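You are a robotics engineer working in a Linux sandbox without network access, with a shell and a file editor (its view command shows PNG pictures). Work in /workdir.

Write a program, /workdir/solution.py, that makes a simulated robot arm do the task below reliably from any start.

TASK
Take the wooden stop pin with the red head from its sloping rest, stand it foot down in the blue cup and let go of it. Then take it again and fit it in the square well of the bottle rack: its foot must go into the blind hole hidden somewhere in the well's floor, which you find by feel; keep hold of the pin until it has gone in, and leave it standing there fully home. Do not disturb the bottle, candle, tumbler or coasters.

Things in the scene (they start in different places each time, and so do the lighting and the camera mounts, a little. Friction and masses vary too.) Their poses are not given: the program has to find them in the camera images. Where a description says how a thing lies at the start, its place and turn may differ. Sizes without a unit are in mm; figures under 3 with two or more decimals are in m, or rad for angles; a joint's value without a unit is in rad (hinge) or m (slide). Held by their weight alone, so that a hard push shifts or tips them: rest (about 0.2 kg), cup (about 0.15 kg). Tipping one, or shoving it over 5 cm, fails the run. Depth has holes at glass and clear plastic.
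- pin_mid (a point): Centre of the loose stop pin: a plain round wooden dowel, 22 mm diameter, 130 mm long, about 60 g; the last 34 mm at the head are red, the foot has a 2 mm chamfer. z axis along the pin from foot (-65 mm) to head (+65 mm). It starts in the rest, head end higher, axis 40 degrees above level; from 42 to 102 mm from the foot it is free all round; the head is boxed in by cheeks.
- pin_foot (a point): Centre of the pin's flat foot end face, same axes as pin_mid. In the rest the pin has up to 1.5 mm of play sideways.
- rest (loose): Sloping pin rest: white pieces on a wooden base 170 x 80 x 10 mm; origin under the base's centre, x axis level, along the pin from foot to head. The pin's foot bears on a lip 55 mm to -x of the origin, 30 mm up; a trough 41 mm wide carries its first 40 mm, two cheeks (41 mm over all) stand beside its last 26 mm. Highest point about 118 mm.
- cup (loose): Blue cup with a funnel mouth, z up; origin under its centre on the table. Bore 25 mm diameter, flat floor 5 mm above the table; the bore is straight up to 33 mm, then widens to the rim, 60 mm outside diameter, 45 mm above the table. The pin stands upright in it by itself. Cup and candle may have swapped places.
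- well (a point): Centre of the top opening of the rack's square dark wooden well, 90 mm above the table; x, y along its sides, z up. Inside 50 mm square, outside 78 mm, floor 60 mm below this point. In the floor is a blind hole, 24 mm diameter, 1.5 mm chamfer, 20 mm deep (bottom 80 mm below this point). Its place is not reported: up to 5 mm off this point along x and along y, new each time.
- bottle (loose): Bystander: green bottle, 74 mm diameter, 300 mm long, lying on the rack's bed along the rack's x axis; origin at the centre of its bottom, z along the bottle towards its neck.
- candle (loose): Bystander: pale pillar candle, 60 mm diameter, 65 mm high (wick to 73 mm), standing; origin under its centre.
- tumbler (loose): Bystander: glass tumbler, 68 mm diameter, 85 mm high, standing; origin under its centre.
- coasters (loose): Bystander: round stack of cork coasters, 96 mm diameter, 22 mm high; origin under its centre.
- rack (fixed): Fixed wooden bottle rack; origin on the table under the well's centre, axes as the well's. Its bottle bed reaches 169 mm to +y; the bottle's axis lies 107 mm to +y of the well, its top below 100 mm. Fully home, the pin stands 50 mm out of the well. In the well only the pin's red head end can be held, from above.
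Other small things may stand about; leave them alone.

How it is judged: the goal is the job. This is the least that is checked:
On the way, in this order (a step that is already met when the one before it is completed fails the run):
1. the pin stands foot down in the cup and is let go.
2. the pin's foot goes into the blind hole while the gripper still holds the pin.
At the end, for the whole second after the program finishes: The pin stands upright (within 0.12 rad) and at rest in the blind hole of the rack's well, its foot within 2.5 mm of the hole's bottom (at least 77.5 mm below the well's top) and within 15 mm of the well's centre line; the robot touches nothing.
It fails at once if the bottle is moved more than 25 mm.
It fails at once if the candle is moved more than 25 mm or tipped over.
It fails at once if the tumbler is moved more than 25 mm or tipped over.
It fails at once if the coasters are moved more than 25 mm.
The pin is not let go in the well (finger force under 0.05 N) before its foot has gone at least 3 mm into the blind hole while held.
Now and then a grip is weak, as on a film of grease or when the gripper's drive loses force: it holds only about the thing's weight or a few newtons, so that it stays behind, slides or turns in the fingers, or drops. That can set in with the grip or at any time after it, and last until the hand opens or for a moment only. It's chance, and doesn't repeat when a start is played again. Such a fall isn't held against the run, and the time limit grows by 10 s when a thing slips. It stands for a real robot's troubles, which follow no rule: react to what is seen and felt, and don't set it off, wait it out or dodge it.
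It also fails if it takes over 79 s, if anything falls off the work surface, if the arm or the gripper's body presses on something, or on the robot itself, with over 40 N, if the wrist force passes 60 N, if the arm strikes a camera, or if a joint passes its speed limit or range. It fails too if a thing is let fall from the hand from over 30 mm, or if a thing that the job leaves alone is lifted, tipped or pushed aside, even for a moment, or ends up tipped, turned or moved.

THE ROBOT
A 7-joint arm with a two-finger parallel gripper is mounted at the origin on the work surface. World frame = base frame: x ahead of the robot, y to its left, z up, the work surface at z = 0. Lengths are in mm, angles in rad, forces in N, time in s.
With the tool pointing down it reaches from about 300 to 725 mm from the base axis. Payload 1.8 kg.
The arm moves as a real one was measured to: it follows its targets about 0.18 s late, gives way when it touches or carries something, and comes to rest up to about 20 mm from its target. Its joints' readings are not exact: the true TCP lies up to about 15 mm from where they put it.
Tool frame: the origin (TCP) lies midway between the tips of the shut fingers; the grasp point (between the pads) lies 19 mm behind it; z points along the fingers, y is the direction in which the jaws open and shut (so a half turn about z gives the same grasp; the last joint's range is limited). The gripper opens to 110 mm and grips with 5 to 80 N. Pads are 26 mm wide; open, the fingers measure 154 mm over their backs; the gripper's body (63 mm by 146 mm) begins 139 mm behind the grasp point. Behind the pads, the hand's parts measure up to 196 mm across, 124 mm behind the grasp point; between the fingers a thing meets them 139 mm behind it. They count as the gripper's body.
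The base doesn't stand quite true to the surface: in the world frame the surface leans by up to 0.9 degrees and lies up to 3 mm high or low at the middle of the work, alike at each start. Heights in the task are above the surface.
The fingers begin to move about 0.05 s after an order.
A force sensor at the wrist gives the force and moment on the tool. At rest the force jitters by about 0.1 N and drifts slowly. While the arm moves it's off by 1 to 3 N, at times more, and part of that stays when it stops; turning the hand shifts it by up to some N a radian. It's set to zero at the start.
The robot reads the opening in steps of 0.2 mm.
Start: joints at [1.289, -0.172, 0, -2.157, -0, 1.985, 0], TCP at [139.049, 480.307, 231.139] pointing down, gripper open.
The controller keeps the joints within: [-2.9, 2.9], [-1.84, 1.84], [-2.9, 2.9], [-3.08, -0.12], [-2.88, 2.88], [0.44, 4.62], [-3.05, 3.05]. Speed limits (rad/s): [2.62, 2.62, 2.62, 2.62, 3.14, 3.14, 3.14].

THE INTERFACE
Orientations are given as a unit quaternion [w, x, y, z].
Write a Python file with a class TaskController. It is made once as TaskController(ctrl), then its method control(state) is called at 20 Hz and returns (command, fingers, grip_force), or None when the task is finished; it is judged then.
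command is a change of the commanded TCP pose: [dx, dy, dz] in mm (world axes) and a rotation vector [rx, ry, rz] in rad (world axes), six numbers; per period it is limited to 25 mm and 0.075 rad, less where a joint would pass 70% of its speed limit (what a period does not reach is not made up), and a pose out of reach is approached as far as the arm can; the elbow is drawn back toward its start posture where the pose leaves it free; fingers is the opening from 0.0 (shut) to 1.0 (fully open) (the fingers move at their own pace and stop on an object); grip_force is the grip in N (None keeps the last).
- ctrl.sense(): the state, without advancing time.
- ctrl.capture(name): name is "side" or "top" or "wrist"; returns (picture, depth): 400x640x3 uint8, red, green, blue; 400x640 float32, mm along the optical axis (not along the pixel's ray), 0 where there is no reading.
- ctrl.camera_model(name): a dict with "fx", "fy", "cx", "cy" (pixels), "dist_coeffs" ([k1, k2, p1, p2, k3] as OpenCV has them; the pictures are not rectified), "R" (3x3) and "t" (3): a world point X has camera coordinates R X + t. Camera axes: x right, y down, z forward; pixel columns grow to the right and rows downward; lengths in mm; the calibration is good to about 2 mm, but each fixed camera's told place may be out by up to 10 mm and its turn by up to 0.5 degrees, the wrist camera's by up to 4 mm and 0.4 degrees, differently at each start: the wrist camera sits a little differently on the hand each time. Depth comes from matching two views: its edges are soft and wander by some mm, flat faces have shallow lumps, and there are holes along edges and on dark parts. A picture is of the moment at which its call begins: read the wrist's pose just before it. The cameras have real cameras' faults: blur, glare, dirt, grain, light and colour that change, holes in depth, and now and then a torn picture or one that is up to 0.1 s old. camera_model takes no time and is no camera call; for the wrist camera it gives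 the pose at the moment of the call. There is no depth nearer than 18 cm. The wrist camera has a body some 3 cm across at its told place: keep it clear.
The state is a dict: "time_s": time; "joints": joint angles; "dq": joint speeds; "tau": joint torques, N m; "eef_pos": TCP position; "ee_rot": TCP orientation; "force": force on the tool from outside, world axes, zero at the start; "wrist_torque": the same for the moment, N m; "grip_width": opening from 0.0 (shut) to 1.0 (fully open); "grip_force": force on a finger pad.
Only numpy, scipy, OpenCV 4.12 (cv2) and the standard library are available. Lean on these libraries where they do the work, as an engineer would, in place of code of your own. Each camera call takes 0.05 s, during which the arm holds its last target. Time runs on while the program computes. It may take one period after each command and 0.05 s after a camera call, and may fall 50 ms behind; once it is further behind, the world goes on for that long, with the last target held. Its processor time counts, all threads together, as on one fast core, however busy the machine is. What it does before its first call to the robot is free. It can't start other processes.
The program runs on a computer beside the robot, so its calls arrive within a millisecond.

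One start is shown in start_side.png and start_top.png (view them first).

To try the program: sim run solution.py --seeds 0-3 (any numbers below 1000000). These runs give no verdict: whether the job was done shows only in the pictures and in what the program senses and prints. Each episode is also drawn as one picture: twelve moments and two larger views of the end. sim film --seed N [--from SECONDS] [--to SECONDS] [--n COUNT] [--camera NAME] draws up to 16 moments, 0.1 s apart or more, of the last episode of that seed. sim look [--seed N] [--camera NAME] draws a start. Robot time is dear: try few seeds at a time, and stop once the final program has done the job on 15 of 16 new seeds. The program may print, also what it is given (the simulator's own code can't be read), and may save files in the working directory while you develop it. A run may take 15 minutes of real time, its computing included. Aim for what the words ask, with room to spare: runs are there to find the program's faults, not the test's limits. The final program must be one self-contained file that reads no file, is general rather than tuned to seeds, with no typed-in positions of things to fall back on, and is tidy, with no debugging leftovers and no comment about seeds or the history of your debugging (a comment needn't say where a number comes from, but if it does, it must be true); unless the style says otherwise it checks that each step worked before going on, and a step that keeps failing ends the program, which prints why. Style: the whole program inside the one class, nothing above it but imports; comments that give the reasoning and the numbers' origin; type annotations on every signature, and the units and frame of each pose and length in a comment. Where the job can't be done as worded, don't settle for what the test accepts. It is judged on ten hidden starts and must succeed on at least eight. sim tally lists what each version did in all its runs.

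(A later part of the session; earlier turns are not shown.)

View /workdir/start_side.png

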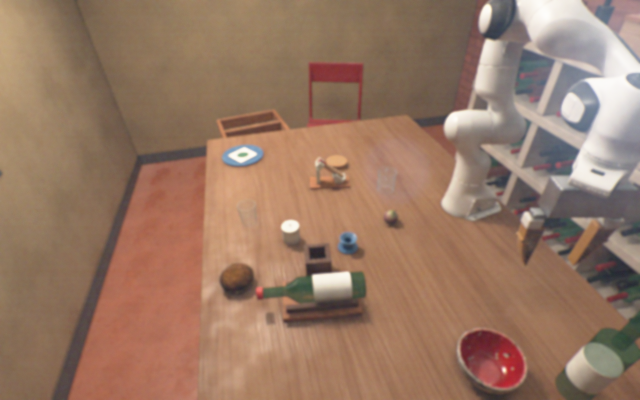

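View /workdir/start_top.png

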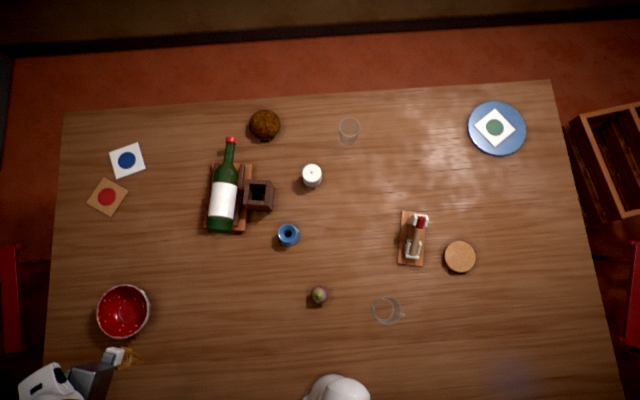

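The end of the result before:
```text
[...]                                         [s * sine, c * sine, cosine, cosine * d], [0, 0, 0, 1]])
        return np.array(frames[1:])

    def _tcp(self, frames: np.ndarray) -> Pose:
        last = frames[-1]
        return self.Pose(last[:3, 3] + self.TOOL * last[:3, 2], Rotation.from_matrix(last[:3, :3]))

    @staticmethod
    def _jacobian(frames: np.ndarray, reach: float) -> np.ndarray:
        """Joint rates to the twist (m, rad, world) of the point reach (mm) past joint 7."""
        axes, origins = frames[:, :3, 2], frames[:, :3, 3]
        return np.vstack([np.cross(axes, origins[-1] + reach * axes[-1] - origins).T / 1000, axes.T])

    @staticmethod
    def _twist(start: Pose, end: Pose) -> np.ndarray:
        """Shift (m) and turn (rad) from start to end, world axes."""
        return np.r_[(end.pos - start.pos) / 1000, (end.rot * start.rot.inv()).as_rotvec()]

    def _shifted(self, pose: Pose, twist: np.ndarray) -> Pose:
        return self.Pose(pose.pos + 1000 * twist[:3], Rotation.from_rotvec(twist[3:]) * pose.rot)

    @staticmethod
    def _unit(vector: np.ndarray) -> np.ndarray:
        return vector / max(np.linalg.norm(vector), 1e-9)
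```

```bash
cd /workdir; cat > dev/e13.py <<'E'
from ed import Ed
e=Ed()
e.rep("    Command = tuple[np.ndarray, float, float]\n    Steps = Generator[Command, None, Any]\n",
"    Command = tuple[np.ndarray, float, float]  # TCP change (mm, rad, world), opening, grip (N)\n    Steps = Generator[Command, None, Any]  # a part of the job, run with \"yield from\"\n")
e.rep("about 0.1 on wood or white, over 0.4 on the head","up to about 0.2 on wood, 0.3 to 0.7 on the head")
e.rep("        name: str\n","        name: str  # which camera\n")
e.rep("    LIMITS = np.array([[","    # The joints' lower and upper limits, from the robot's description (rad).\n    LIMITS = np.array([[")
e.rep("    # Nothing between the stations is higher than the rest, 118 mm (height, mm).","    # Travelling height (mm): 20 mm over the rest, the tallest thing in the work area.")
e.rep("    # The empty hand looks from above the highest a standing pin gets, 160 mm (height, mm).","    # Height of the empty hand when it looks (mm): 20 mm over a pin on the well's floor.")
e.meth('__init__','''
    def __init__(self, ctrl: Any) -> None:
        self.ctrl = ctrl
        self.script = self._job()

        # Cameras, by name: each pixel's ray (camera frame), the matrix and the distortion.
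        self.rays: dict[str, np.ndarray] = {}
        self.lens: dict[str, tuple[np.ndarray, np.ndarray]] = {}
        self.mount = np.zeros(3)  # wrist camera's true less told place, mm, tool frame

        # The scene; all but the table are filled in by _survey.
        self.up = np.array([0.0, 0.0, 1.0])  # the table's normal near the work in hand, world
        self.level = 0.0  # up . X for the points X of the table there, mm
        self.well = np.zeros(3)  # the point of the table under the well's centre, mm, world
        self.cup = np.zeros(3)  # the same for the cup
        self.solids = np.zeros((0, 3))  # points on tall things, mm, world
        self.glass = np.zeros((0, 3))  # points where glass may be, mm, world
        self.pin: TaskController.Pin | None = None  # where the loose pin is expected, world
        self.held: TaskController.Pin | None = None  # the pin in the hand, tool frame

        # How far the job has got.
        self.cup_known = False  # nothing can have moved the cup since it was measured
        self.released = False  # the pin was let go and has not been looked at since
        self.stood = False  # the pin has been seen standing free in the cup
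        self.entered = False  # the foot went into the hole during the last grip
        self.faults = 0  # how often the present grip has slipped or failed

        # The servo.
        self.opening = 110.0  # ordered opening, mm
        self.untouched = 0  # for how many periods the pads have felt nothing
        self.tare = np.zeros(3)  # the force sensor's reading without contact, N, world
        self.trim = np.zeros(7)  # integrator, in units of each joint's friction
        self.path: deque[TaskController.Pose] = deque(maxlen=6)  # references, oldest first
''')
e.rep('''    def control(self, state: dict[str, Any]) -> Command | None:
''','''    def control(self, state: dict[str, Any]) -> Command | None:
        """The next command, or None once the job is done or given up."""
''')
e.meth('_job','''
    def _job(self) -> Steps:
        """Does whichever step is due, judged from where the pin is and how it is held."""
        self.command = self.reported  # the controller's target, as the joints would read it
        self._rebase()
        setbacks: Counter[str] = Counter()
        surveyed = False
        while True:
            try:
                if not surveyed:
                    yield from self._survey()
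                    surveyed = True
                if self.held is None:
                    pin, view = yield from self._find_pin()
                    if self.entered and self._stands_at(pin, self.well, self.HOLE_BOTTOM):
                        print("Done: the pin stands fully home in the hole.")
                        return
                    self._take_stock(pin, view)
                    yield from self._pick(pin, view)
                # The well needs a firm grip on the head; the cup is the place to get one.
                if self.stood and self._grip_suits_well():
                    yield from self._fit_in_well()
                else:
                    yield from self._stand_in_cup()
            except self.Setback as setback:
                setbacks[str(setback)] += 1
                if setbacks[str(setback)] > 3:
                    print(f"Giving up: {setback}, four times over.")
                    return
                print(f"Trying again: {setback}.")
                yield from self._back_off()

    def _take_stock(self, pin: Pin, view: View) -> None:
        """Notes what a view of the loose pin (world), which is not home, says of the job."""
        released, self.released = self.released, False
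        if self._stands_at(pin, self.cup, self.CUP_FLOOR):
            self.stood = self.cup_known = True
            self.cup = pin.head - (self.LENGTH + self.CUP_FLOOR) * self.up
        elif released:
            raise self.Setback("the pin is not standing where it was let go")
        elif not self.cup_known:  # if this view shows the cup, that saves a trip to it
            with contextlib.suppress(self.Setback):
                self.cup, self.cup_known = self._measure_cup(view), True
''')
e.rep('''        self.well, _ = self._match(top, relief, "well")  # mm, world, on the table
        self.cup, _ = self._match(top, relief, "cup")  # likewise
        rest, heading = self._match(top, relief, "rest")
        self.clutter = self._clutter(top)
''','''        self.well, _ = self._match(top, relief, "well")
        self.cup, _ = self._match(top, relief, "cup")
        rest, heading = self._match(top, relief, "rest")  # origin (mm, world) and yaw
        solids, glass = self._clutter(top)
''')
e.rep('''        shift = seen - self.well
''','''        shift = seen - self.well  # mm, world
''')
e.rep("        self.clutter += shift\n","        self.solids, self.glass = solids + shift, glass + shift\n")
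e.rep("        # In the rest the foot is 55 mm behind the origin, 30 mm up; the pin rises at 40 degrees.","        # The task puts the foot at (-55, 0, 30) mm in the rest's frame, the pin at 40 degrees.")
e.rep("        # Where the loose pin is expected (world).\n","")
e.rep('''    def _find_cup(self) -> Steps:
        yaw = float(np.clip(self._yaw_at(self.pose), -1.2, 1.2))
''','''    def _find_cup(self) -> Steps:
        """Measures the cup from above."""
        yaw = float(np.clip(self._yaw_at(self.pose), -1.2, 1.2))  # little turning either way
''')
e.rep("if not 280 < math.hypot(*spot[:2]) < 760:","if not 280 < math.hypot(*spot[:2]) < 760:  # mm; tilting adds a little reach")
e.rep('''            if self.pin.axis @ self.up > self.STANDING:  # from right above, its head would hide its tilt
                spot = spot + self._attitude(yaw).apply([70.0, -18.0, 0.0])
            elif self.pin.axis @ self.up > 0.3:
''','''            if self.pin.axis @ self.up > self.STANDING:
                # From right above, its head would hide its tilt: stand off (mm, tool frame).
                spot = spot + self._attitude(yaw).apply([70.0, -18.0, 0.0])
            elif self.pin.axis @ self.up > 0.3:  # sloping: look along it, as it will be gripped
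''')
e.rep("            # Trust only a close look, and a pin on the table only once it has stopped rolling.\n","            # Trust only a look from within 20 mm of the right place, and a pin on the table\n            # only once two looks agree to 4 mm, as it may still be rolling.\n")
e.rep("            yield from self._hold(9)\n","            yield from self._hold(9)  # the fingers close and the pin settles between them\n")
e.rep("        # High enough for the foot to clear everything even if the pin swings down.","        # Rise (mm) until the foot clears everything, even if the pin should swing down.")
e.rep('''    def _stand_in_cup(self) -> Steps:
''','''    def _stand_in_cup(self) -> Steps:
        """Stands the held pin in the cup and lets go of it."""
''')
e.rep('''    def _fit_in_well(self) -> Steps:
''','''    def _fit_in_well(self) -> Steps:
        """Finds the blind hole by feel, presses the held pin home and lets go of it."""
''')
e.rep('''        """Whether the head is held firmly, and shallowly enough that the finger tips stay
        10 mm above the well's rim when the pin is home."""''','''        """Whether the pin is held firmly and lengthwise, by 12 to 40 mm of its head end: any
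        more, and the finger tips would come within 10 mm of the rim as it goes home."""''')
e.rep("self._choose(poses, self.clutter, margin=35.0)]","self._choose(poses, obstacles, margin=35.0)]")
e.rep('''        for _ in range(3):
            yaws = math.atan2(place[1], place[0]) + np.radians(np.arange(-120, 121, 15))
''','''        obstacles = np.vstack([self.solids, self.glass])
        yaws = math.atan2(place[1], place[0]) + np.radians(np.arange(-120, 121, 15))
        for _ in range(3):
''')
e.rep('''            if self._to_world(self.held).axis @ self.up > math.cos(0.15):
''','''            # A lean of up to 0.15 rad is taken out on the way down.
            if self._to_world(self.held).axis @ self.up > math.cos(0.15):
''')
e.rep("self.tare, spot = self.force, place  # the sensor's reading without contact (N, world)","self.tare, spot = self.force, place")
e.rep("            if self._height(self._foot()) < bottom + 6:\n","            if self._height(self._foot()) < bottom + 6:  # mm: far down the straight bore\n")
e.rep('''        if (self._to_world(self.held).axis @ self.up < math.cos(0.08)
''','''        # The hole's 2 mm of play over its 20 mm of depth admit a lean of 0.1 rad.
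        if (self._to_world(self.held).axis @ self.up < math.cos(0.08)
''')
e.rep("        height = lowest = self._height(self._foot())\n        stalled = 0\n","        height = lowest = self._height(self._foot())  # mm: the reference, the lowest reached\n        stalled = 0  # periods in touch without gaining 0.5 mm\n")
e.rep('''            if upward > 1.5:  # touching: press by force, as a lower target would also skid it
''','''            if upward > 1.5:  # N: touching. Press by force, as a lower target would skid it.
''')
e.rep("            if periods % 60 == 0:  # in a weak grip the pin swivels and its foot stays put","            if periods % 60 == 0:  # every 3 s: in a weak grip the foot would stay behind")
e.rep("            if height < level - 1.0:\n","            if height < level - 1.0:  # mm: more than sliding over the flat floor gives\n")
e.meth('_plan_grasp','''
    def _plan_grasp(self, pin: Pin, view: View) -> Pose:
        """The best grasp on the pin (world) among the things that the view shows."""
        standing = pin.axis @ self.up > self.STANDING
        poses, costs = self._head_grasps(pin) if standing else self._cross_grasps(pin)
        # Obstacles (mm, world): all but the table, the pin, the hand and the stray points
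        # along edges, where the height jumps by over 10 mm between pixels.
        jump = cv2.morphologyEx(np.nan_to_num(view.height, nan=-99), cv2.MORPH_GRADIENT,
                                np.ones((2, 2), np.uint8))
        near = view.points[::2, ::2][((view.height > 6) & (jump < 10))[::2, ::2]]
        near = near[(self._gap(near, pin) > 4) & (self._height(near) < self.CLEAR)
                    & (np.linalg.norm(near - self._along(pin, 65), axis=1) < 220)]
        # The rest leaves the fingers about 10 mm, so 7 mm is all that can be asked.
        return poses[self._choose(poses, np.vstack([near, self.glass]), 7.0, costs)]

    def _head_grasps(self, pin: Pin) -> tuple[list[Pose], np.ndarray]:
        """Grasps along a standing pin (world), and their costs. The tips go 32 mm down the
        head, which leaves them 18 mm above the well when the pin is home."""
        lean = Rotation.align_vectors(pin.axis, self.up)[0]
        yaws = self._yaw(self.pose.rot) + np.radians(np.arange(-180, 180, 30))
        tips = self._along(pin, self.LENGTH - 32)  # mm, world
        return [self.Pose(tips, lean * self._attitude(yaw)) for yaw in yaws], np.zeros(len(yaws))

    def _cross_grasps(self, pin: Pin) -> tuple[list[Pose], np.ndarray]:
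        """Grasps across a lying pin (world), and their costs.

        The best is 67 mm from the foot, where the rest leaves the pin free and its weight
        has next to no lever, and at 50 degrees to it, which is upright at the rest. That
        angle is also the hand's tilt at the cup, so more is worse. The other grasps are
        for a pin that has fallen near something.
        """
        over = self._unit(self.up - (self.up @ pin.axis) * pin.axis)
        poses, costs = [], []
        for angle, station, skew in itertools.product(
                np.radians([50, 60, 70]), (67, 55, 80, 92, 105), (0.0, -0.25, 0.25)):
            z = -math.cos(angle) * pin.axis - math.sin(angle) * over
            x = math.sin(angle) * pin.axis - math.cos(angle) * over
            rot = Rotation.from_rotvec(skew * self.up) * Rotation.from_matrix(
                np.column_stack([x, np.cross(z, x), z]))
            # The tips go 14 mm past the axis, or until their corner is 2 mm off the table.
            spot = self._along(pin, station)  # mm, world
            room = self._height(spot) - 2.0 - 12.5 * abs(x @ self.up)
            past = min(14.0, room / abs(z @ self.up))
            poses.append(self.Pose(spot + past * rot.apply([0, 0, 1]), rot))
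            costs.append(0.6 * (angle - math.radians(50)) + abs(station - 67) / 100 + abs(skew)
                         + 0.3 * max(0.0, 3.0 - past))
        return poses, np.array(costs)

    def _backed(self, pose: Pose) -> Pose:
        """pose drawn back 50 mm along the fingers, from where the hand comes in."""
        return self.Pose(pose.pos + pose.rot.apply([0.0, 0.0, -50.0]), pose.rot)
''')
e.rep("import contextlib\n","import contextlib\nimport itertools\n")
e.rep("grasp, entry = self._plan_grasp(pin, view)","grasp = self._plan_grasp(pin, view)")
e.rep("self._travel(self.Pose(grasp.pos + entry, grasp.rot))","self._travel(self._backed(grasp))")
e.rep('''            pose = poses[index]
            start = self._above(self.Pose(pose.pos + pose.rot.apply([0, 0, -50]), pose.rot))
            slack = min(self._joint_slack(pose), self._joint_slack(start))
            cost += 2 * max(0.0, 1 - slack / 0.4)
''','''            start = self._above(self._backed(poses[index]))
            slack = min(self._joint_slack(poses[index]), self._joint_slack(start))
            cost += 2 * max(0.0, 1 - slack / 0.4)  # 0.4 rad allow for the elbow's drift
''')
e.rep("            if room < 2.0 or cost >= best_cost:","            if room < 2.0 or cost >= best_cost:  # 2 mm is about the hand's accuracy")
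e.rep("        back = self.OPEN / 2 + np.clip(2 - 0.45 * z, 2, 43)  # the fingers taper to their tips\n        # Boxes round the fingers, the gripper's body and the wrist, sized from the task.\n",
"        back = self.OPEN / 2 + np.clip(2 - 0.45 * z, 2, 43)  # the fingers taper to their tips\n        # Boxes round the fingers and the gripper's body, sized from the robot's description,\n        # and a generous one round the camera and the wrist.\n")
e.rep('''        height = self.LOOKOUT if self.held is None else self.CLEAR - 15 + self.LENGTH
        pos = point + (height - self._height(point)) * self.up - rot.apply(self.CAMERA * [1, 1, 0])
        pos[:2] *= np.clip(math.hypot(*pos[:2]), 330, 680) / math.hypot(*pos[:2])
''','''        # A held pin may hang by as little as 15 mm of its length (heights, mm).
        height = self.LOOKOUT if self.held is None else self.CLEAR - 15 + self.LENGTH
        pos = point + (height - self._height(point)) * self.up - rot.apply(self.CAMERA * [1, 1, 0])
        reach = math.hypot(*pos[:2])  # mm from the base axis; keep well inside 300 to 725
        pos[:2] *= np.clip(reach, 330, 680) / reach
''')
e.rep('''        """Moves straight to target at a mean speed (mm/s), until the TCP is within settle (mm)."""''','''        """Moves straight to target at speed (mm/s), until the TCP is within settle (mm)."""''')
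e.rep('''                # Friction cannot explain this: the controller's target is not where it was
                # thought to be, as happens when it cuts a command short.''','''                # The servo should have closed in by now. The controller's target is not
                # where it was thought to be, as happens when it cuts a command short.''')
e.rep('''        lead = np.linalg.pinv(self._jacobian(self.frames, self.TOOL), 0.02) @ self._twist(
            self.reported, self.command)
''','''        inverse = np.linalg.pinv(self._jacobian(self.frames, self.TOOL), 0.02)
        lead = inverse @ self._twist(self.reported, self.command)  # rad the targets are ahead
''')
e.rep('''        """One period of tracking reference.
''','''        """One period of tracking reference (world).
''')
e.rep('''        the pin's foot, most of which is cancelled so that the foot keeps to its path.
''','''        the pin's foot, most of which is cancelled so that the foot keeps to its path.
        The gains were tuned on a model of the arm built from the constants above.
''')
e.rep('''        error = self._twist(self.pose, self.path[1]) - 0.4 * self._twist(self.path[0], self.path[1])
''','''        error = (self._twist(self.pose, self.path[1])
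                 - 0.4 * self._twist(self.path[0], self.path[1]))
''')
e.rep("lever = (self._foot() - self.pose.pos) / 1000\n","lever = (self._foot() - self.pose.pos) / 1000  # m, world\n")
e.rep("        # Cancelling somewhat less than all the friction cannot make the arm hunt.","        # Cancelling somewhat less than all the friction keeps the arm from hunting.")
e.rep("        cap = np.repeat([0.005, 0.02], 3)\n","        cap = np.repeat([0.005, 0.02], 3)  # m, rad\n")
e.rep("        # Stay inside the controller's limits per period, so that its target stays known.","        # Stay inside the controller's limits per period (25 mm, 0.075 rad, 0.09 rad a joint),\n        # so that its target stays known.")
e.rep('''        self.reported = self.Pose(np.array(state["eef_pos"], float),''','''        """Takes in the robot's state: the TCP as reported, and as it truly is (world)."""
        self.reported = self.Pose(np.array(state["eef_pos"], float),''')
e.rep('''        self.joints = state["joints"] + self.JOINT_OFFSET
''','''        self.joints = state["joints"] + self.JOINT_OFFSET  # rad
''')
e.rep("        eye = -axes.T @ model[\"t\"]\n","        eye = -axes.T @ model[\"t\"]  # mm, world\n")
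e.rep("        # The table is the plane that most points near z = 0 share.","        # The table is the plane that most points within 35 mm of z = 0 share.")
e.rep("for gate in (15, 8, 4, 3, 3):","for gate in (15, 8, 4, 3, 3):  # mm; the top camera's depth scatters by 1.6 mm")
e.rep('''            finger = (abs(x) < 25) & (abs(side * y - self.width / 2 - 7) < 18) & (z > -60) & (z < 10)
''','''            finger = ((abs(x) < 25) & (abs(side * y - self.width / 2 - 7) < 18)
                      & (z > -60) & (z < 10))
''')
e.rep("# The face toward the camera lies 12 mm from the fingers' middle.","# The fingers measure 24 mm across in the depth; the camera sees the +x face.")
e.rep('''        def ring(radius: float, low: float, high: float) -> list[tuple[float, ...]]:''','''        def ring(radius: float, low: float, high: float) -> list[tuple[float, ...]]:''')
e.rep('''                spot = self.CORNER + self.CELL * cells[scores.argmax()]
                best = (scores.max(), spot - x[0] * np.array([math.cos(yaw), math.sin(yaw)]), yaw)
        if best[0] < 0.65:
            raise self.Setback(f"the {kind} is not to be seen")
        return np.r_[best[1], (view.level - view.up[:2] @ best[1]) / view.up[2]], float(best[2])
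''','''                spot = self.CORNER + self.CELL * cells[scores.argmax()]
                best = (scores.max(), spot - x[0] * np.array([math.cos(yaw), math.sin(yaw)]), yaw)
        score, origin, yaw = best
        if score < 0.65:  # the right thing scores over 0.8, others up to 0.6
            raise self.Setback(f"the {kind} is not to be seen")
        return np.r_[origin, (view.level - view.up[:2] @ origin) / view.up[2]], float(yaw)
''')
e.meth('_clutter','''
    def _clutter(self, top: View) -> tuple[np.ndarray, np.ndarray]:
        """Points (mm, world) on solid things over 50 mm tall, and points where glass may be."""
        height = top.height[::2, ::2]
        solids = top.points[::2, ::2][(height > 50) & (height < 150)]
        # Glass leaves wide holes in the depth; take it to be as tall as the tumbler, 85 mm.
        holes = cv2.morphologyEx(np.isnan(top.height).astype(np.uint8), cv2.MORPH_OPEN,
                                 np.ones((6, 6), np.uint8))
        rays = self.rays["top"][::2, ::2][holes[::2, ::2] > 0] @ top.axes
        rays /= (rays @ top.up)[:, None]
        glass = [top.eye + rays * (top.level + rise - top.eye @ top.up) for rise in (15, 50, 85)]
        return solids, np.vstack(glass)
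''')
e.meth('_fit_station','''
    def _fit_station(self, view: View, guess: np.ndarray, radius: float,
                     band: tuple[float, float], extra: list[float],
                     misfit: Callable[..., np.ndarray]) -> np.ndarray | None:
        """Refines a station's origin (mm, world) on the points within radius (mm) of guess
        whose heights lie in band (mm). misfit takes their level offsets from the origin,
        their heights and further parameters, which start as extra, and gives mm."""
        inside = (view.height > band[0]) & (view.height < band[1])
        heights = view.height[inside].astype(float)
        offsets = (view.points[inside] - heights[:, None] * view.up - guess)[:, :2]
        kept = np.linalg.norm(offsets, axis=1) < radius
        offsets, heights = offsets[kept], heights[kept]
        if len(heights) < 400:  # a close view gives about 2000
            return None

        def residuals(p: np.ndarray) -> np.ndarray:
            return misfit(offsets - p[:2], heights, *p[2:])

        fit = least_squares(residuals, [0.0, 0.0, *extra], loss="cauchy", x_scale="jac",
                            max_nfev=25)
        if np.median(abs(fit.fun)) > 1.2:  # mm, a little over the depth's scatter
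            return None
        return guess + np.r_[fit.x[:2], -view.up[:2] @ fit.x[:2]]
''')
e.rep("def misfit(offsets: np.ndarray, heights: np.ndarray, _: np.ndarray)","def misfit(offsets: np.ndarray, heights: np.ndarray)")
e.rep("(33, 49), misfit, [])","(33, 49), [], misfit)")
e.rep("def misfit(offsets: np.ndarray, _: np.ndarray, yaw: np.ndarray)","def misfit(offsets: np.ndarray, _: np.ndarray, turn: float)")
e.rep('Rotation.from_euler("z", yaw[0])','Rotation.from_euler("z", turn)')
e.rep("(86, 95), misfit, [yaw])","(86, 95), [yaw], misfit)")
e.rep("but nothing else ends 125 to 165 mm up.","but no other thing ends 125 to 165 mm up.")
e.rep('''            mask = cv2.morphologyEx(mask.astype(np.uint8), cv2.MORPH_CLOSE, np.ones((3, 3), np.uint8))
            _, labels, boxes, _ = cv2.connectedComponentsWithStats(mask)
''','''            closed = cv2.morphologyEx(mask.astype(np.uint8), cv2.MORPH_CLOSE,
                                      np.ones((3, 3), np.uint8))
            _, labels, boxes, _ = cv2.connectedComponentsWithStats(closed)
''')
e.rep('''                    rows, columns = np.nonzero(labels[top:top + height, left:left + width] == label)
''','''                    box = np.s_[top:top + height, left:left + width]
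                    rows, columns = np.nonzero(labels[box] == label)
''')
e.rep("  # of the red part\n","  # of the red part, mm, world\n            # The head shows 380 to 840 mm^2, less what glare or its neighbours take.\n")
e.rep("if len(tried) and scores.max() > 0.55:","if scores.max() > 0.55:")
e.rep("a red patch with a shaft behind it","a head with a shaft behind it")
e.rep("        self.faults += np.linalg.norm(self._along(pin, 0) - self._along(self.held, 0)) > 5\n","        if np.linalg.norm(self._along(pin, 0) - self._along(self.held, 0)) > 5:\n            self.faults += 1\n")
e.rep('''            distance = 2 * self.RADIUS * self.lens["wrist"][0][0, 0] / (np.ptp(patch[:, 0]) + 1)
''','''            distance = 2 * self.RADIUS * self._focal(view) / (np.ptp(patch[:, 0]) + 1)  # mm
''')
e.rep("        focal = self.lens[view.name][0][0, 0]\n","")
e.rep("((face - view.eye) @ view.axes[2] / focal) ** 2  # mm^2","((face - view.eye) @ view.axes[2] / self._focal(view)) ** 2")
e.s=e.s.replace("self.lens[view.name][0][0, 0]","self._focal(view)")
e.rep('''    def _calibrate_mount(''','''    def _focal(self, view: View) -> float:
        """The focal length (pixels)."""
        return float(self.lens[view.name][0][0, 0])

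    def _sample(self, view: View, points: np.ndarray) -> tuple[np.ndarray, np.ndarray]:
        """Rows and columns of the pixels nearest to where points (mm, world) appear."""
        columns, rows = np.clip(np.rint(self._project(view, points)), 0, [639, 399]).astype(int).T
        return rows, columns

    def _calibrate_mount(''')
e.rep('''            pixels = np.clip(np.rint(self._project(view, stations)), 0, [639, 399]).astype(int)
            seen = view.points[pixels[:, 1], pixels[:, 0]].reshape(stations.shape)
''','''            seen = view.points[self._sample(view, stations)].reshape(stations.shape)
''')
e.rep('''        columns, rows = np.clip(np.rint(self._project(view, stations)), 0, [639, 399]).astype(int).T
        seen, redness = view.points[rows, columns], view.redness[rows, columns]
''','''        pixels = self._sample(view, stations)
        seen, redness = view.points[pixels], view.redness[pixels]
''')
e.rep('''        beyond = np.linalg.norm(seen - view.eye, axis=1) > np.linalg.norm(stations - view.eye, axis=1)
''','''        beyond = (np.linalg.norm(seen - view.eye, axis=1)
                  > np.linalg.norm(stations - view.eye, axis=1))
''')
e.rep('''    def _fit_pin(self, view: View, guess: Pin, held: bool, by_colour: bool = True) -> Pin | None:''','''    def _fit_pin(self, view: View, guess: Pin, held: bool, by_colour: bool = True) -> Pin | None:''')
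e.rep("        cloud = view.points[box][view.height[box] > 5].astype(float)\n","        cloud = view.points[box][view.height[box] > 5].astype(float)  # mm, world\n")
e.rep("  # and a well's walls round a shaft","  # or the well's walls round it")
e.rep('''        return np.hypot(np.maximum(side, 0), np.maximum(end, 0)) + np.minimum(np.maximum(side, end), 0)
''','''        return (np.hypot(np.maximum(side, 0), np.maximum(end, 0))
                + np.minimum(np.maximum(side, end), 0))
''')
e.rep('''"""The point of the axis station (mm) from the foot, in the pin's own frame of use."""''','''"""The point of the axis station (mm) from the foot, in the frame the pin is given in."""''')
e.rep('''    def _height(self, points: np.ndarray) -> Any:
''','''    def _height(self, points: np.ndarray) -> np.ndarray | float:
        """Heights (mm) of points (mm, world) above the table."""
''')
e.rep('''    def _to_tool(self, pin: Pin) -> Pin:
''','''    def _to_tool(self, pin: Pin) -> Pin:
        """From the world frame to the tool frame."""
''')
e.rep('''        return self.Pin(self.pose.pos + self.pose.rot.apply(pin.head), self.pose.rot.apply(pin.axis))
''','''        """From the tool frame to the world frame."""
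        rot = self.pose.rot
        return self.Pin(self.pose.pos + rot.apply(pin.head), rot.apply(pin.axis))
''')
e.rep('''    def _tcp(self, frames: np.ndarray) -> Pose:
''','''    def _tcp(self, frames: np.ndarray) -> Pose:
        """The TCP's pose (world) for the links' frames."""
''')
e.rep('''        return np.vstack([np.cross(axes, origins[-1] + reach * axes[-1] - origins).T / 1000, axes.T])
''','''        levers = (origins[-1] + reach * axes[-1] - origins) / 1000  # m, world
        return np.vstack([np.cross(axes, levers).T, axes.T])
''')
e.rep('''    def _shifted(self, pose: Pose, twist: np.ndarray) -> Pose:
''','''    def _shifted(self, pose: Pose, twist: np.ndarray) -> Pose:
        """pose moved by a shift (m) and a turn (rad), world axes."""
''')
e.rep('''    def _unit(vector: np.ndarray) -> np.ndarray:
''','''    def _unit(vector: np.ndarray) -> np.ndarray:
        """vector scaled to length 1."""
''')
e.save()
E
cp solution.py dev/keep.py; python3 dev/e13.py; awk 'length>100{print FILENAME": "FNR": "length}' solution.py; wc -l solution.py; python3 - <<'E'
import ast
t=ast.parse(open('/workdir/solution.py').read())
print([type(n).__name__ for n in t.body])
for n in ast.walk(t):
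    if isinstance(n,ast.Lambda):print('lambda',n.lineno)
    if isinstance(n,ast.FunctionDef) and (n.returns is None or any(a.annotation is None and a.arg!='self' for a in n.args.args)):print(n.name)
E
python3 dev/t5.py | head -8; sed -n '/def _relief/,/def _detect_pin/p' solution.py
```

```text
1185 solution.py
['Import', 'Import', 'Import', 'ImportFrom', 'ImportFrom', 'ImportFrom', 'Import', 'Import', 'ImportFrom', 'ImportFrom', 'ClassDef']
554890.pkl  t112 w- w112 w112 H H w134(0.00) H H w139(0.01)
547746.pkl  t112 w- w112 w112 H H w134(0.01) H H w140(0.02)
544786.pkl  t114 w- w- w112 H H w135(0.02) H H H w139(0.01)
562170.pkl  t112 w- w112 w113 H H w134(0.01) w134(0.01) H H w139(0.01)
567742.pkl  t- w- w113 w113 H H w135(0.02) w- w10 w10 H H H w135(0.01) H H H H w140(0.01)
552246.pkl  t114 w- w112 w112 w10 w10 H H w134(0.01) H H H w139(0.01)
560639.pkl  t112 w- w- w112 w112 H H H w134(0.02) H H w139(0.01)
575269.pkl  t- w- w112 w112 H H w134(0.01) H H H w139(0.00)
    def _relief(self, view: View) -> np.ndarray:
        """Height map (mm) of a view; NaN where nothing was seen."""
        seen = view.height < 150  # higher than that is the robot
        cells = np.rint((view.points[seen][:, :2] - self.CORNER) / self.CELL).astype(int)
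        inside = ((cells >= 0) & (cells < self.CELLS)).all(axis=1)
        relief = np.full(self.CELLS, -np.inf, np.float32)
        np.maximum.at(relief, tuple(cells[inside].T), view.height[seen][inside])
        return np.where(np.isfinite(relief), relief, np.nan)

    def _match(self, view: View, relief: np.ndarray, kind: str,
               near: np.ndarray | None = None) -> tuple[np.ndarray, float]:
        """Finds a thing by its shape, as glare can wipe out colours; near (mm, world)
        narrows the search. Returns its origin on the table (mm, world) and its yaw."""
        # Probes (x, y, least and greatest height; mm, the thing's frame), from the task's
        # sizes. The first lies at the point that is tried on each candidate cell.
        def ring(radius: float, low: float, high: float) -> list[tuple[float, ...]]:
            return [(radius * math.cos(a), radius * math.sin(a), low, high)
                    for a in np.arange(16) * math.tau / 16]

        def square(half: float, low: float, high: float) -> list[tuple[float, ...]]:
            return [(x, y, low, high) for t in (-0.7, -0.35, 0, 0.35, 0.7)
                    for s in (-half, half) for x, y in ((s, t * half), (t * half, s))]

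        if kind == "cup":
            probes = (ring(23, 39, 49)[:1] + ring(23, 39, 49) + ring(17, 33, 44)
                      + ring(6, 0, 30) + ring(39, -9, 12))
            yaws = np.zeros(1)
        elif kind == "well":
            probes = ([(32, 0, 84, 96)] + square(30, 84, 96) + square(35, 84, 96)
                      + square(15, 0, 78) + square(48, -9, 70))
            yaws = np.radians(np.arange(-42, 48, 6))
        else:  # the pin's back rises at 40 degrees; the base shows on either side
            probes = ([(30, 0, 106, 125)] + [(30, y, 100, 123) for y in (-15, 15)]
                      + [(x, y, 0.84 * x + 82, 0.84 * x + 97)
                         for x in range(-55, 30, 6) for y in (-3, 3)]
                      + [(x, y, 5, 16) for x in range(-75, 80, 15) for y in (-31, 31)])
            yaws = np.radians(np.arange(-180, 180, 6))
        x, y, low, high = np.array(probes, float).T
        cells = np.argwhere((relief > low[0]) & (relief < high[0]))
        if near is not None:
            cells = cells[np.linalg.norm(self.CORNER + self.CELL * cells - near[:2], axis=1) < 90]
        padded = np.pad(relief, 40, constant_values=np.nan)
        best = (0.0, np.zeros(2), 0.0)
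        for yaw in yaws if len(cells) else ():
            turned = np.c_[x - x[0], y] @ Rotation.from_euler("z", yaw).as_matrix()[:2, :2].T
            spots = cells[:, None] + np.rint(turned / self.CELL).astype(int) + 40
            heights = padded[spots[..., 0], spots[..., 1]]
            # A probe in a shadow counts a little; the others must fit.
            scores = (((heights > low) & (heights < high)) + 0.4 * np.isnan(heights)).mean(axis=1)
            if scores.max() > best[0]:
                spot = self.CORNER + self.CELL * cells[scores.argmax()]
                best = (scores.max(), spot - x[0] * np.array([math.cos(yaw), math.sin(yaw)]), yaw)
        score, origin, yaw = best
        if score < 0.65:  # the right thing scores over 0.8, others up to 0.6
            raise self.Setback(f"the {kind} is not to be seen")
        return np.r_[origin, (view.level - view.up[:2] @ origin) / view.up[2]], float(yaw)

    def _clutter(self, top: View) -> tuple[np.ndarray, np.ndarray]:
        """Points (mm, world) on solid things over 50 mm tall, and points where glass may be."""
        height = top.height[::2, ::2]
        solids = top.points[::2, ::2][(height > 50) & (height < 150)]
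        # Glass leaves wide holes in the depth; take it to be as tall as the tumbler, 85 mm.
        holes = cv2.morphologyEx(np.isnan(top.height).astype(np.uint8), cv2.MORPH_OPEN,
                                 np.ones((6, 6), np.uint8))
        rays = self.rays["top"][::2, ::2][holes[::2, ::2] > 0] @ top.axes
        rays /= (rays @ top.up)[:, None]
        glass = [top.eye + rays * (top.level + rise - top.eye @ top.up) for rise in (15, 50, 85)]
        return solids, np.vstack(glass)

    def _fit_station(self, view: View, guess: np.ndarray, radius: float,
                     band: tuple[float, float], extra: list[float],
                     misfit: Callable[..., np.ndarray]) -> np.ndarray | None:
        """Refines a station's origin (mm, world) on the points within radius (mm) of guess
        whose heights lie in band (mm). misfit takes their level offsets from the origin,
        their heights and further parameters, which start as extra, and gives mm."""
        inside = (view.height > band[0]) & (view.height < band[1])
        heights = view.height[inside].astype(float)
        offsets = (view.points[inside] - heights[:, None] * view.up - guess)[:, :2]
        kept = np.linalg.norm(offsets, axis=1) < radius
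        offsets, heights = offsets[kept], heights[kept]
        if len(heights) < 400:  # a close view gives about 2000
            return None

        def residuals(p: np.ndarray) -> np.ndarray:
            return misfit(offsets - p[:2], heights, *p[2:])

        fit = least_squares(residuals, [0.0, 0.0, *extra], loss="cauchy", x_scale="jac",
                            max_nfev=25)
        if np.median(abs(fit.fun)) > 1.2:  # mm, a little over the depth's scatter
            return None
        return guess + np.r_[fit.x[:2], -view.up[:2] @ fit.x[:2]]

    def _measure_cup(self, view: View) -> np.ndarray:
        """The cup's origin (mm, world), from its funnel."""
        def misfit(offsets: np.ndarray, heights: np.ndarray) -> np.ndarray:
            radius = np.linalg.norm(offsets, axis=1)
            # The funnel's section as the wrist camera measures it; then the rim's edge.
            return (0.77 * abs(heights - np.interp(radius, [12.5, 25.5], [34.0, 45.0]))
                    + np.maximum(radius - 30, 0))

        guess, _ = self._match(view, self._relief(view), "cup", self.cup)
        cup = self._fit_station(view, guess, 35, (33, 49), [], misfit)
        if cup is None:
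            raise self.Setback("the cup cannot be measured")
        return cup

    def _measure_well(self, view: View) -> np.ndarray:
        """The point of the table under the well's centre (mm, world), from its rim."""
        def misfit(offsets: np.ndarray, _: np.ndarray, turn: float) -> np.ndarray:
            local = offsets @ Rotation.from_euler("z", turn).as_matrix()[:2, :2]
            return np.maximum(abs(abs(local).max(axis=1) - 32) - 5.5, 0)  # rim: 25 to 39 mm

        guess, yaw = self._match(view, self._relief(view), "well", self.well)
        well = self._fit_station(view, guess, 62, (86, 95), [yaw], misfit)
        if well is None:
            raise self.Setback("the well cannot be measured")
        return well

    def _head_patches(self, view: View) -> Generator[np.ndarray, None, None]:
        """Yields the pixels (column, row) of patches that may be the pin's head."""
        # Glare can whiten a standing pin's top, but no other thing ends 125 to 165 mm up.
        for mask in (view.redness > 0.4, abs(view.height - 145) < 20, view.redness > 0.28,
                     view.redness > 0.18):
            closed = cv2.morphologyEx(mask.astype(np.uint8), cv2.MORPH_CLOSE,
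                                      np.ones((3, 3), np.uint8))
            _, labels, boxes, _ = cv2.connectedComponentsWithStats(closed)
            for label in np.argsort(-boxes[:, 4])[:12]:
                left, top, width, height, area = boxes[label]
                if label > 0 and area >= 20 and max(width, height) < 130:
                    box = np.s_[top:top + height, left:left + width]
                    rows, columns = np.nonzero(labels[box] == label)
                    yield np.c_[columns + left, rows + top]

    def _detect_pin(self, view: View) -> Pin | None:
```

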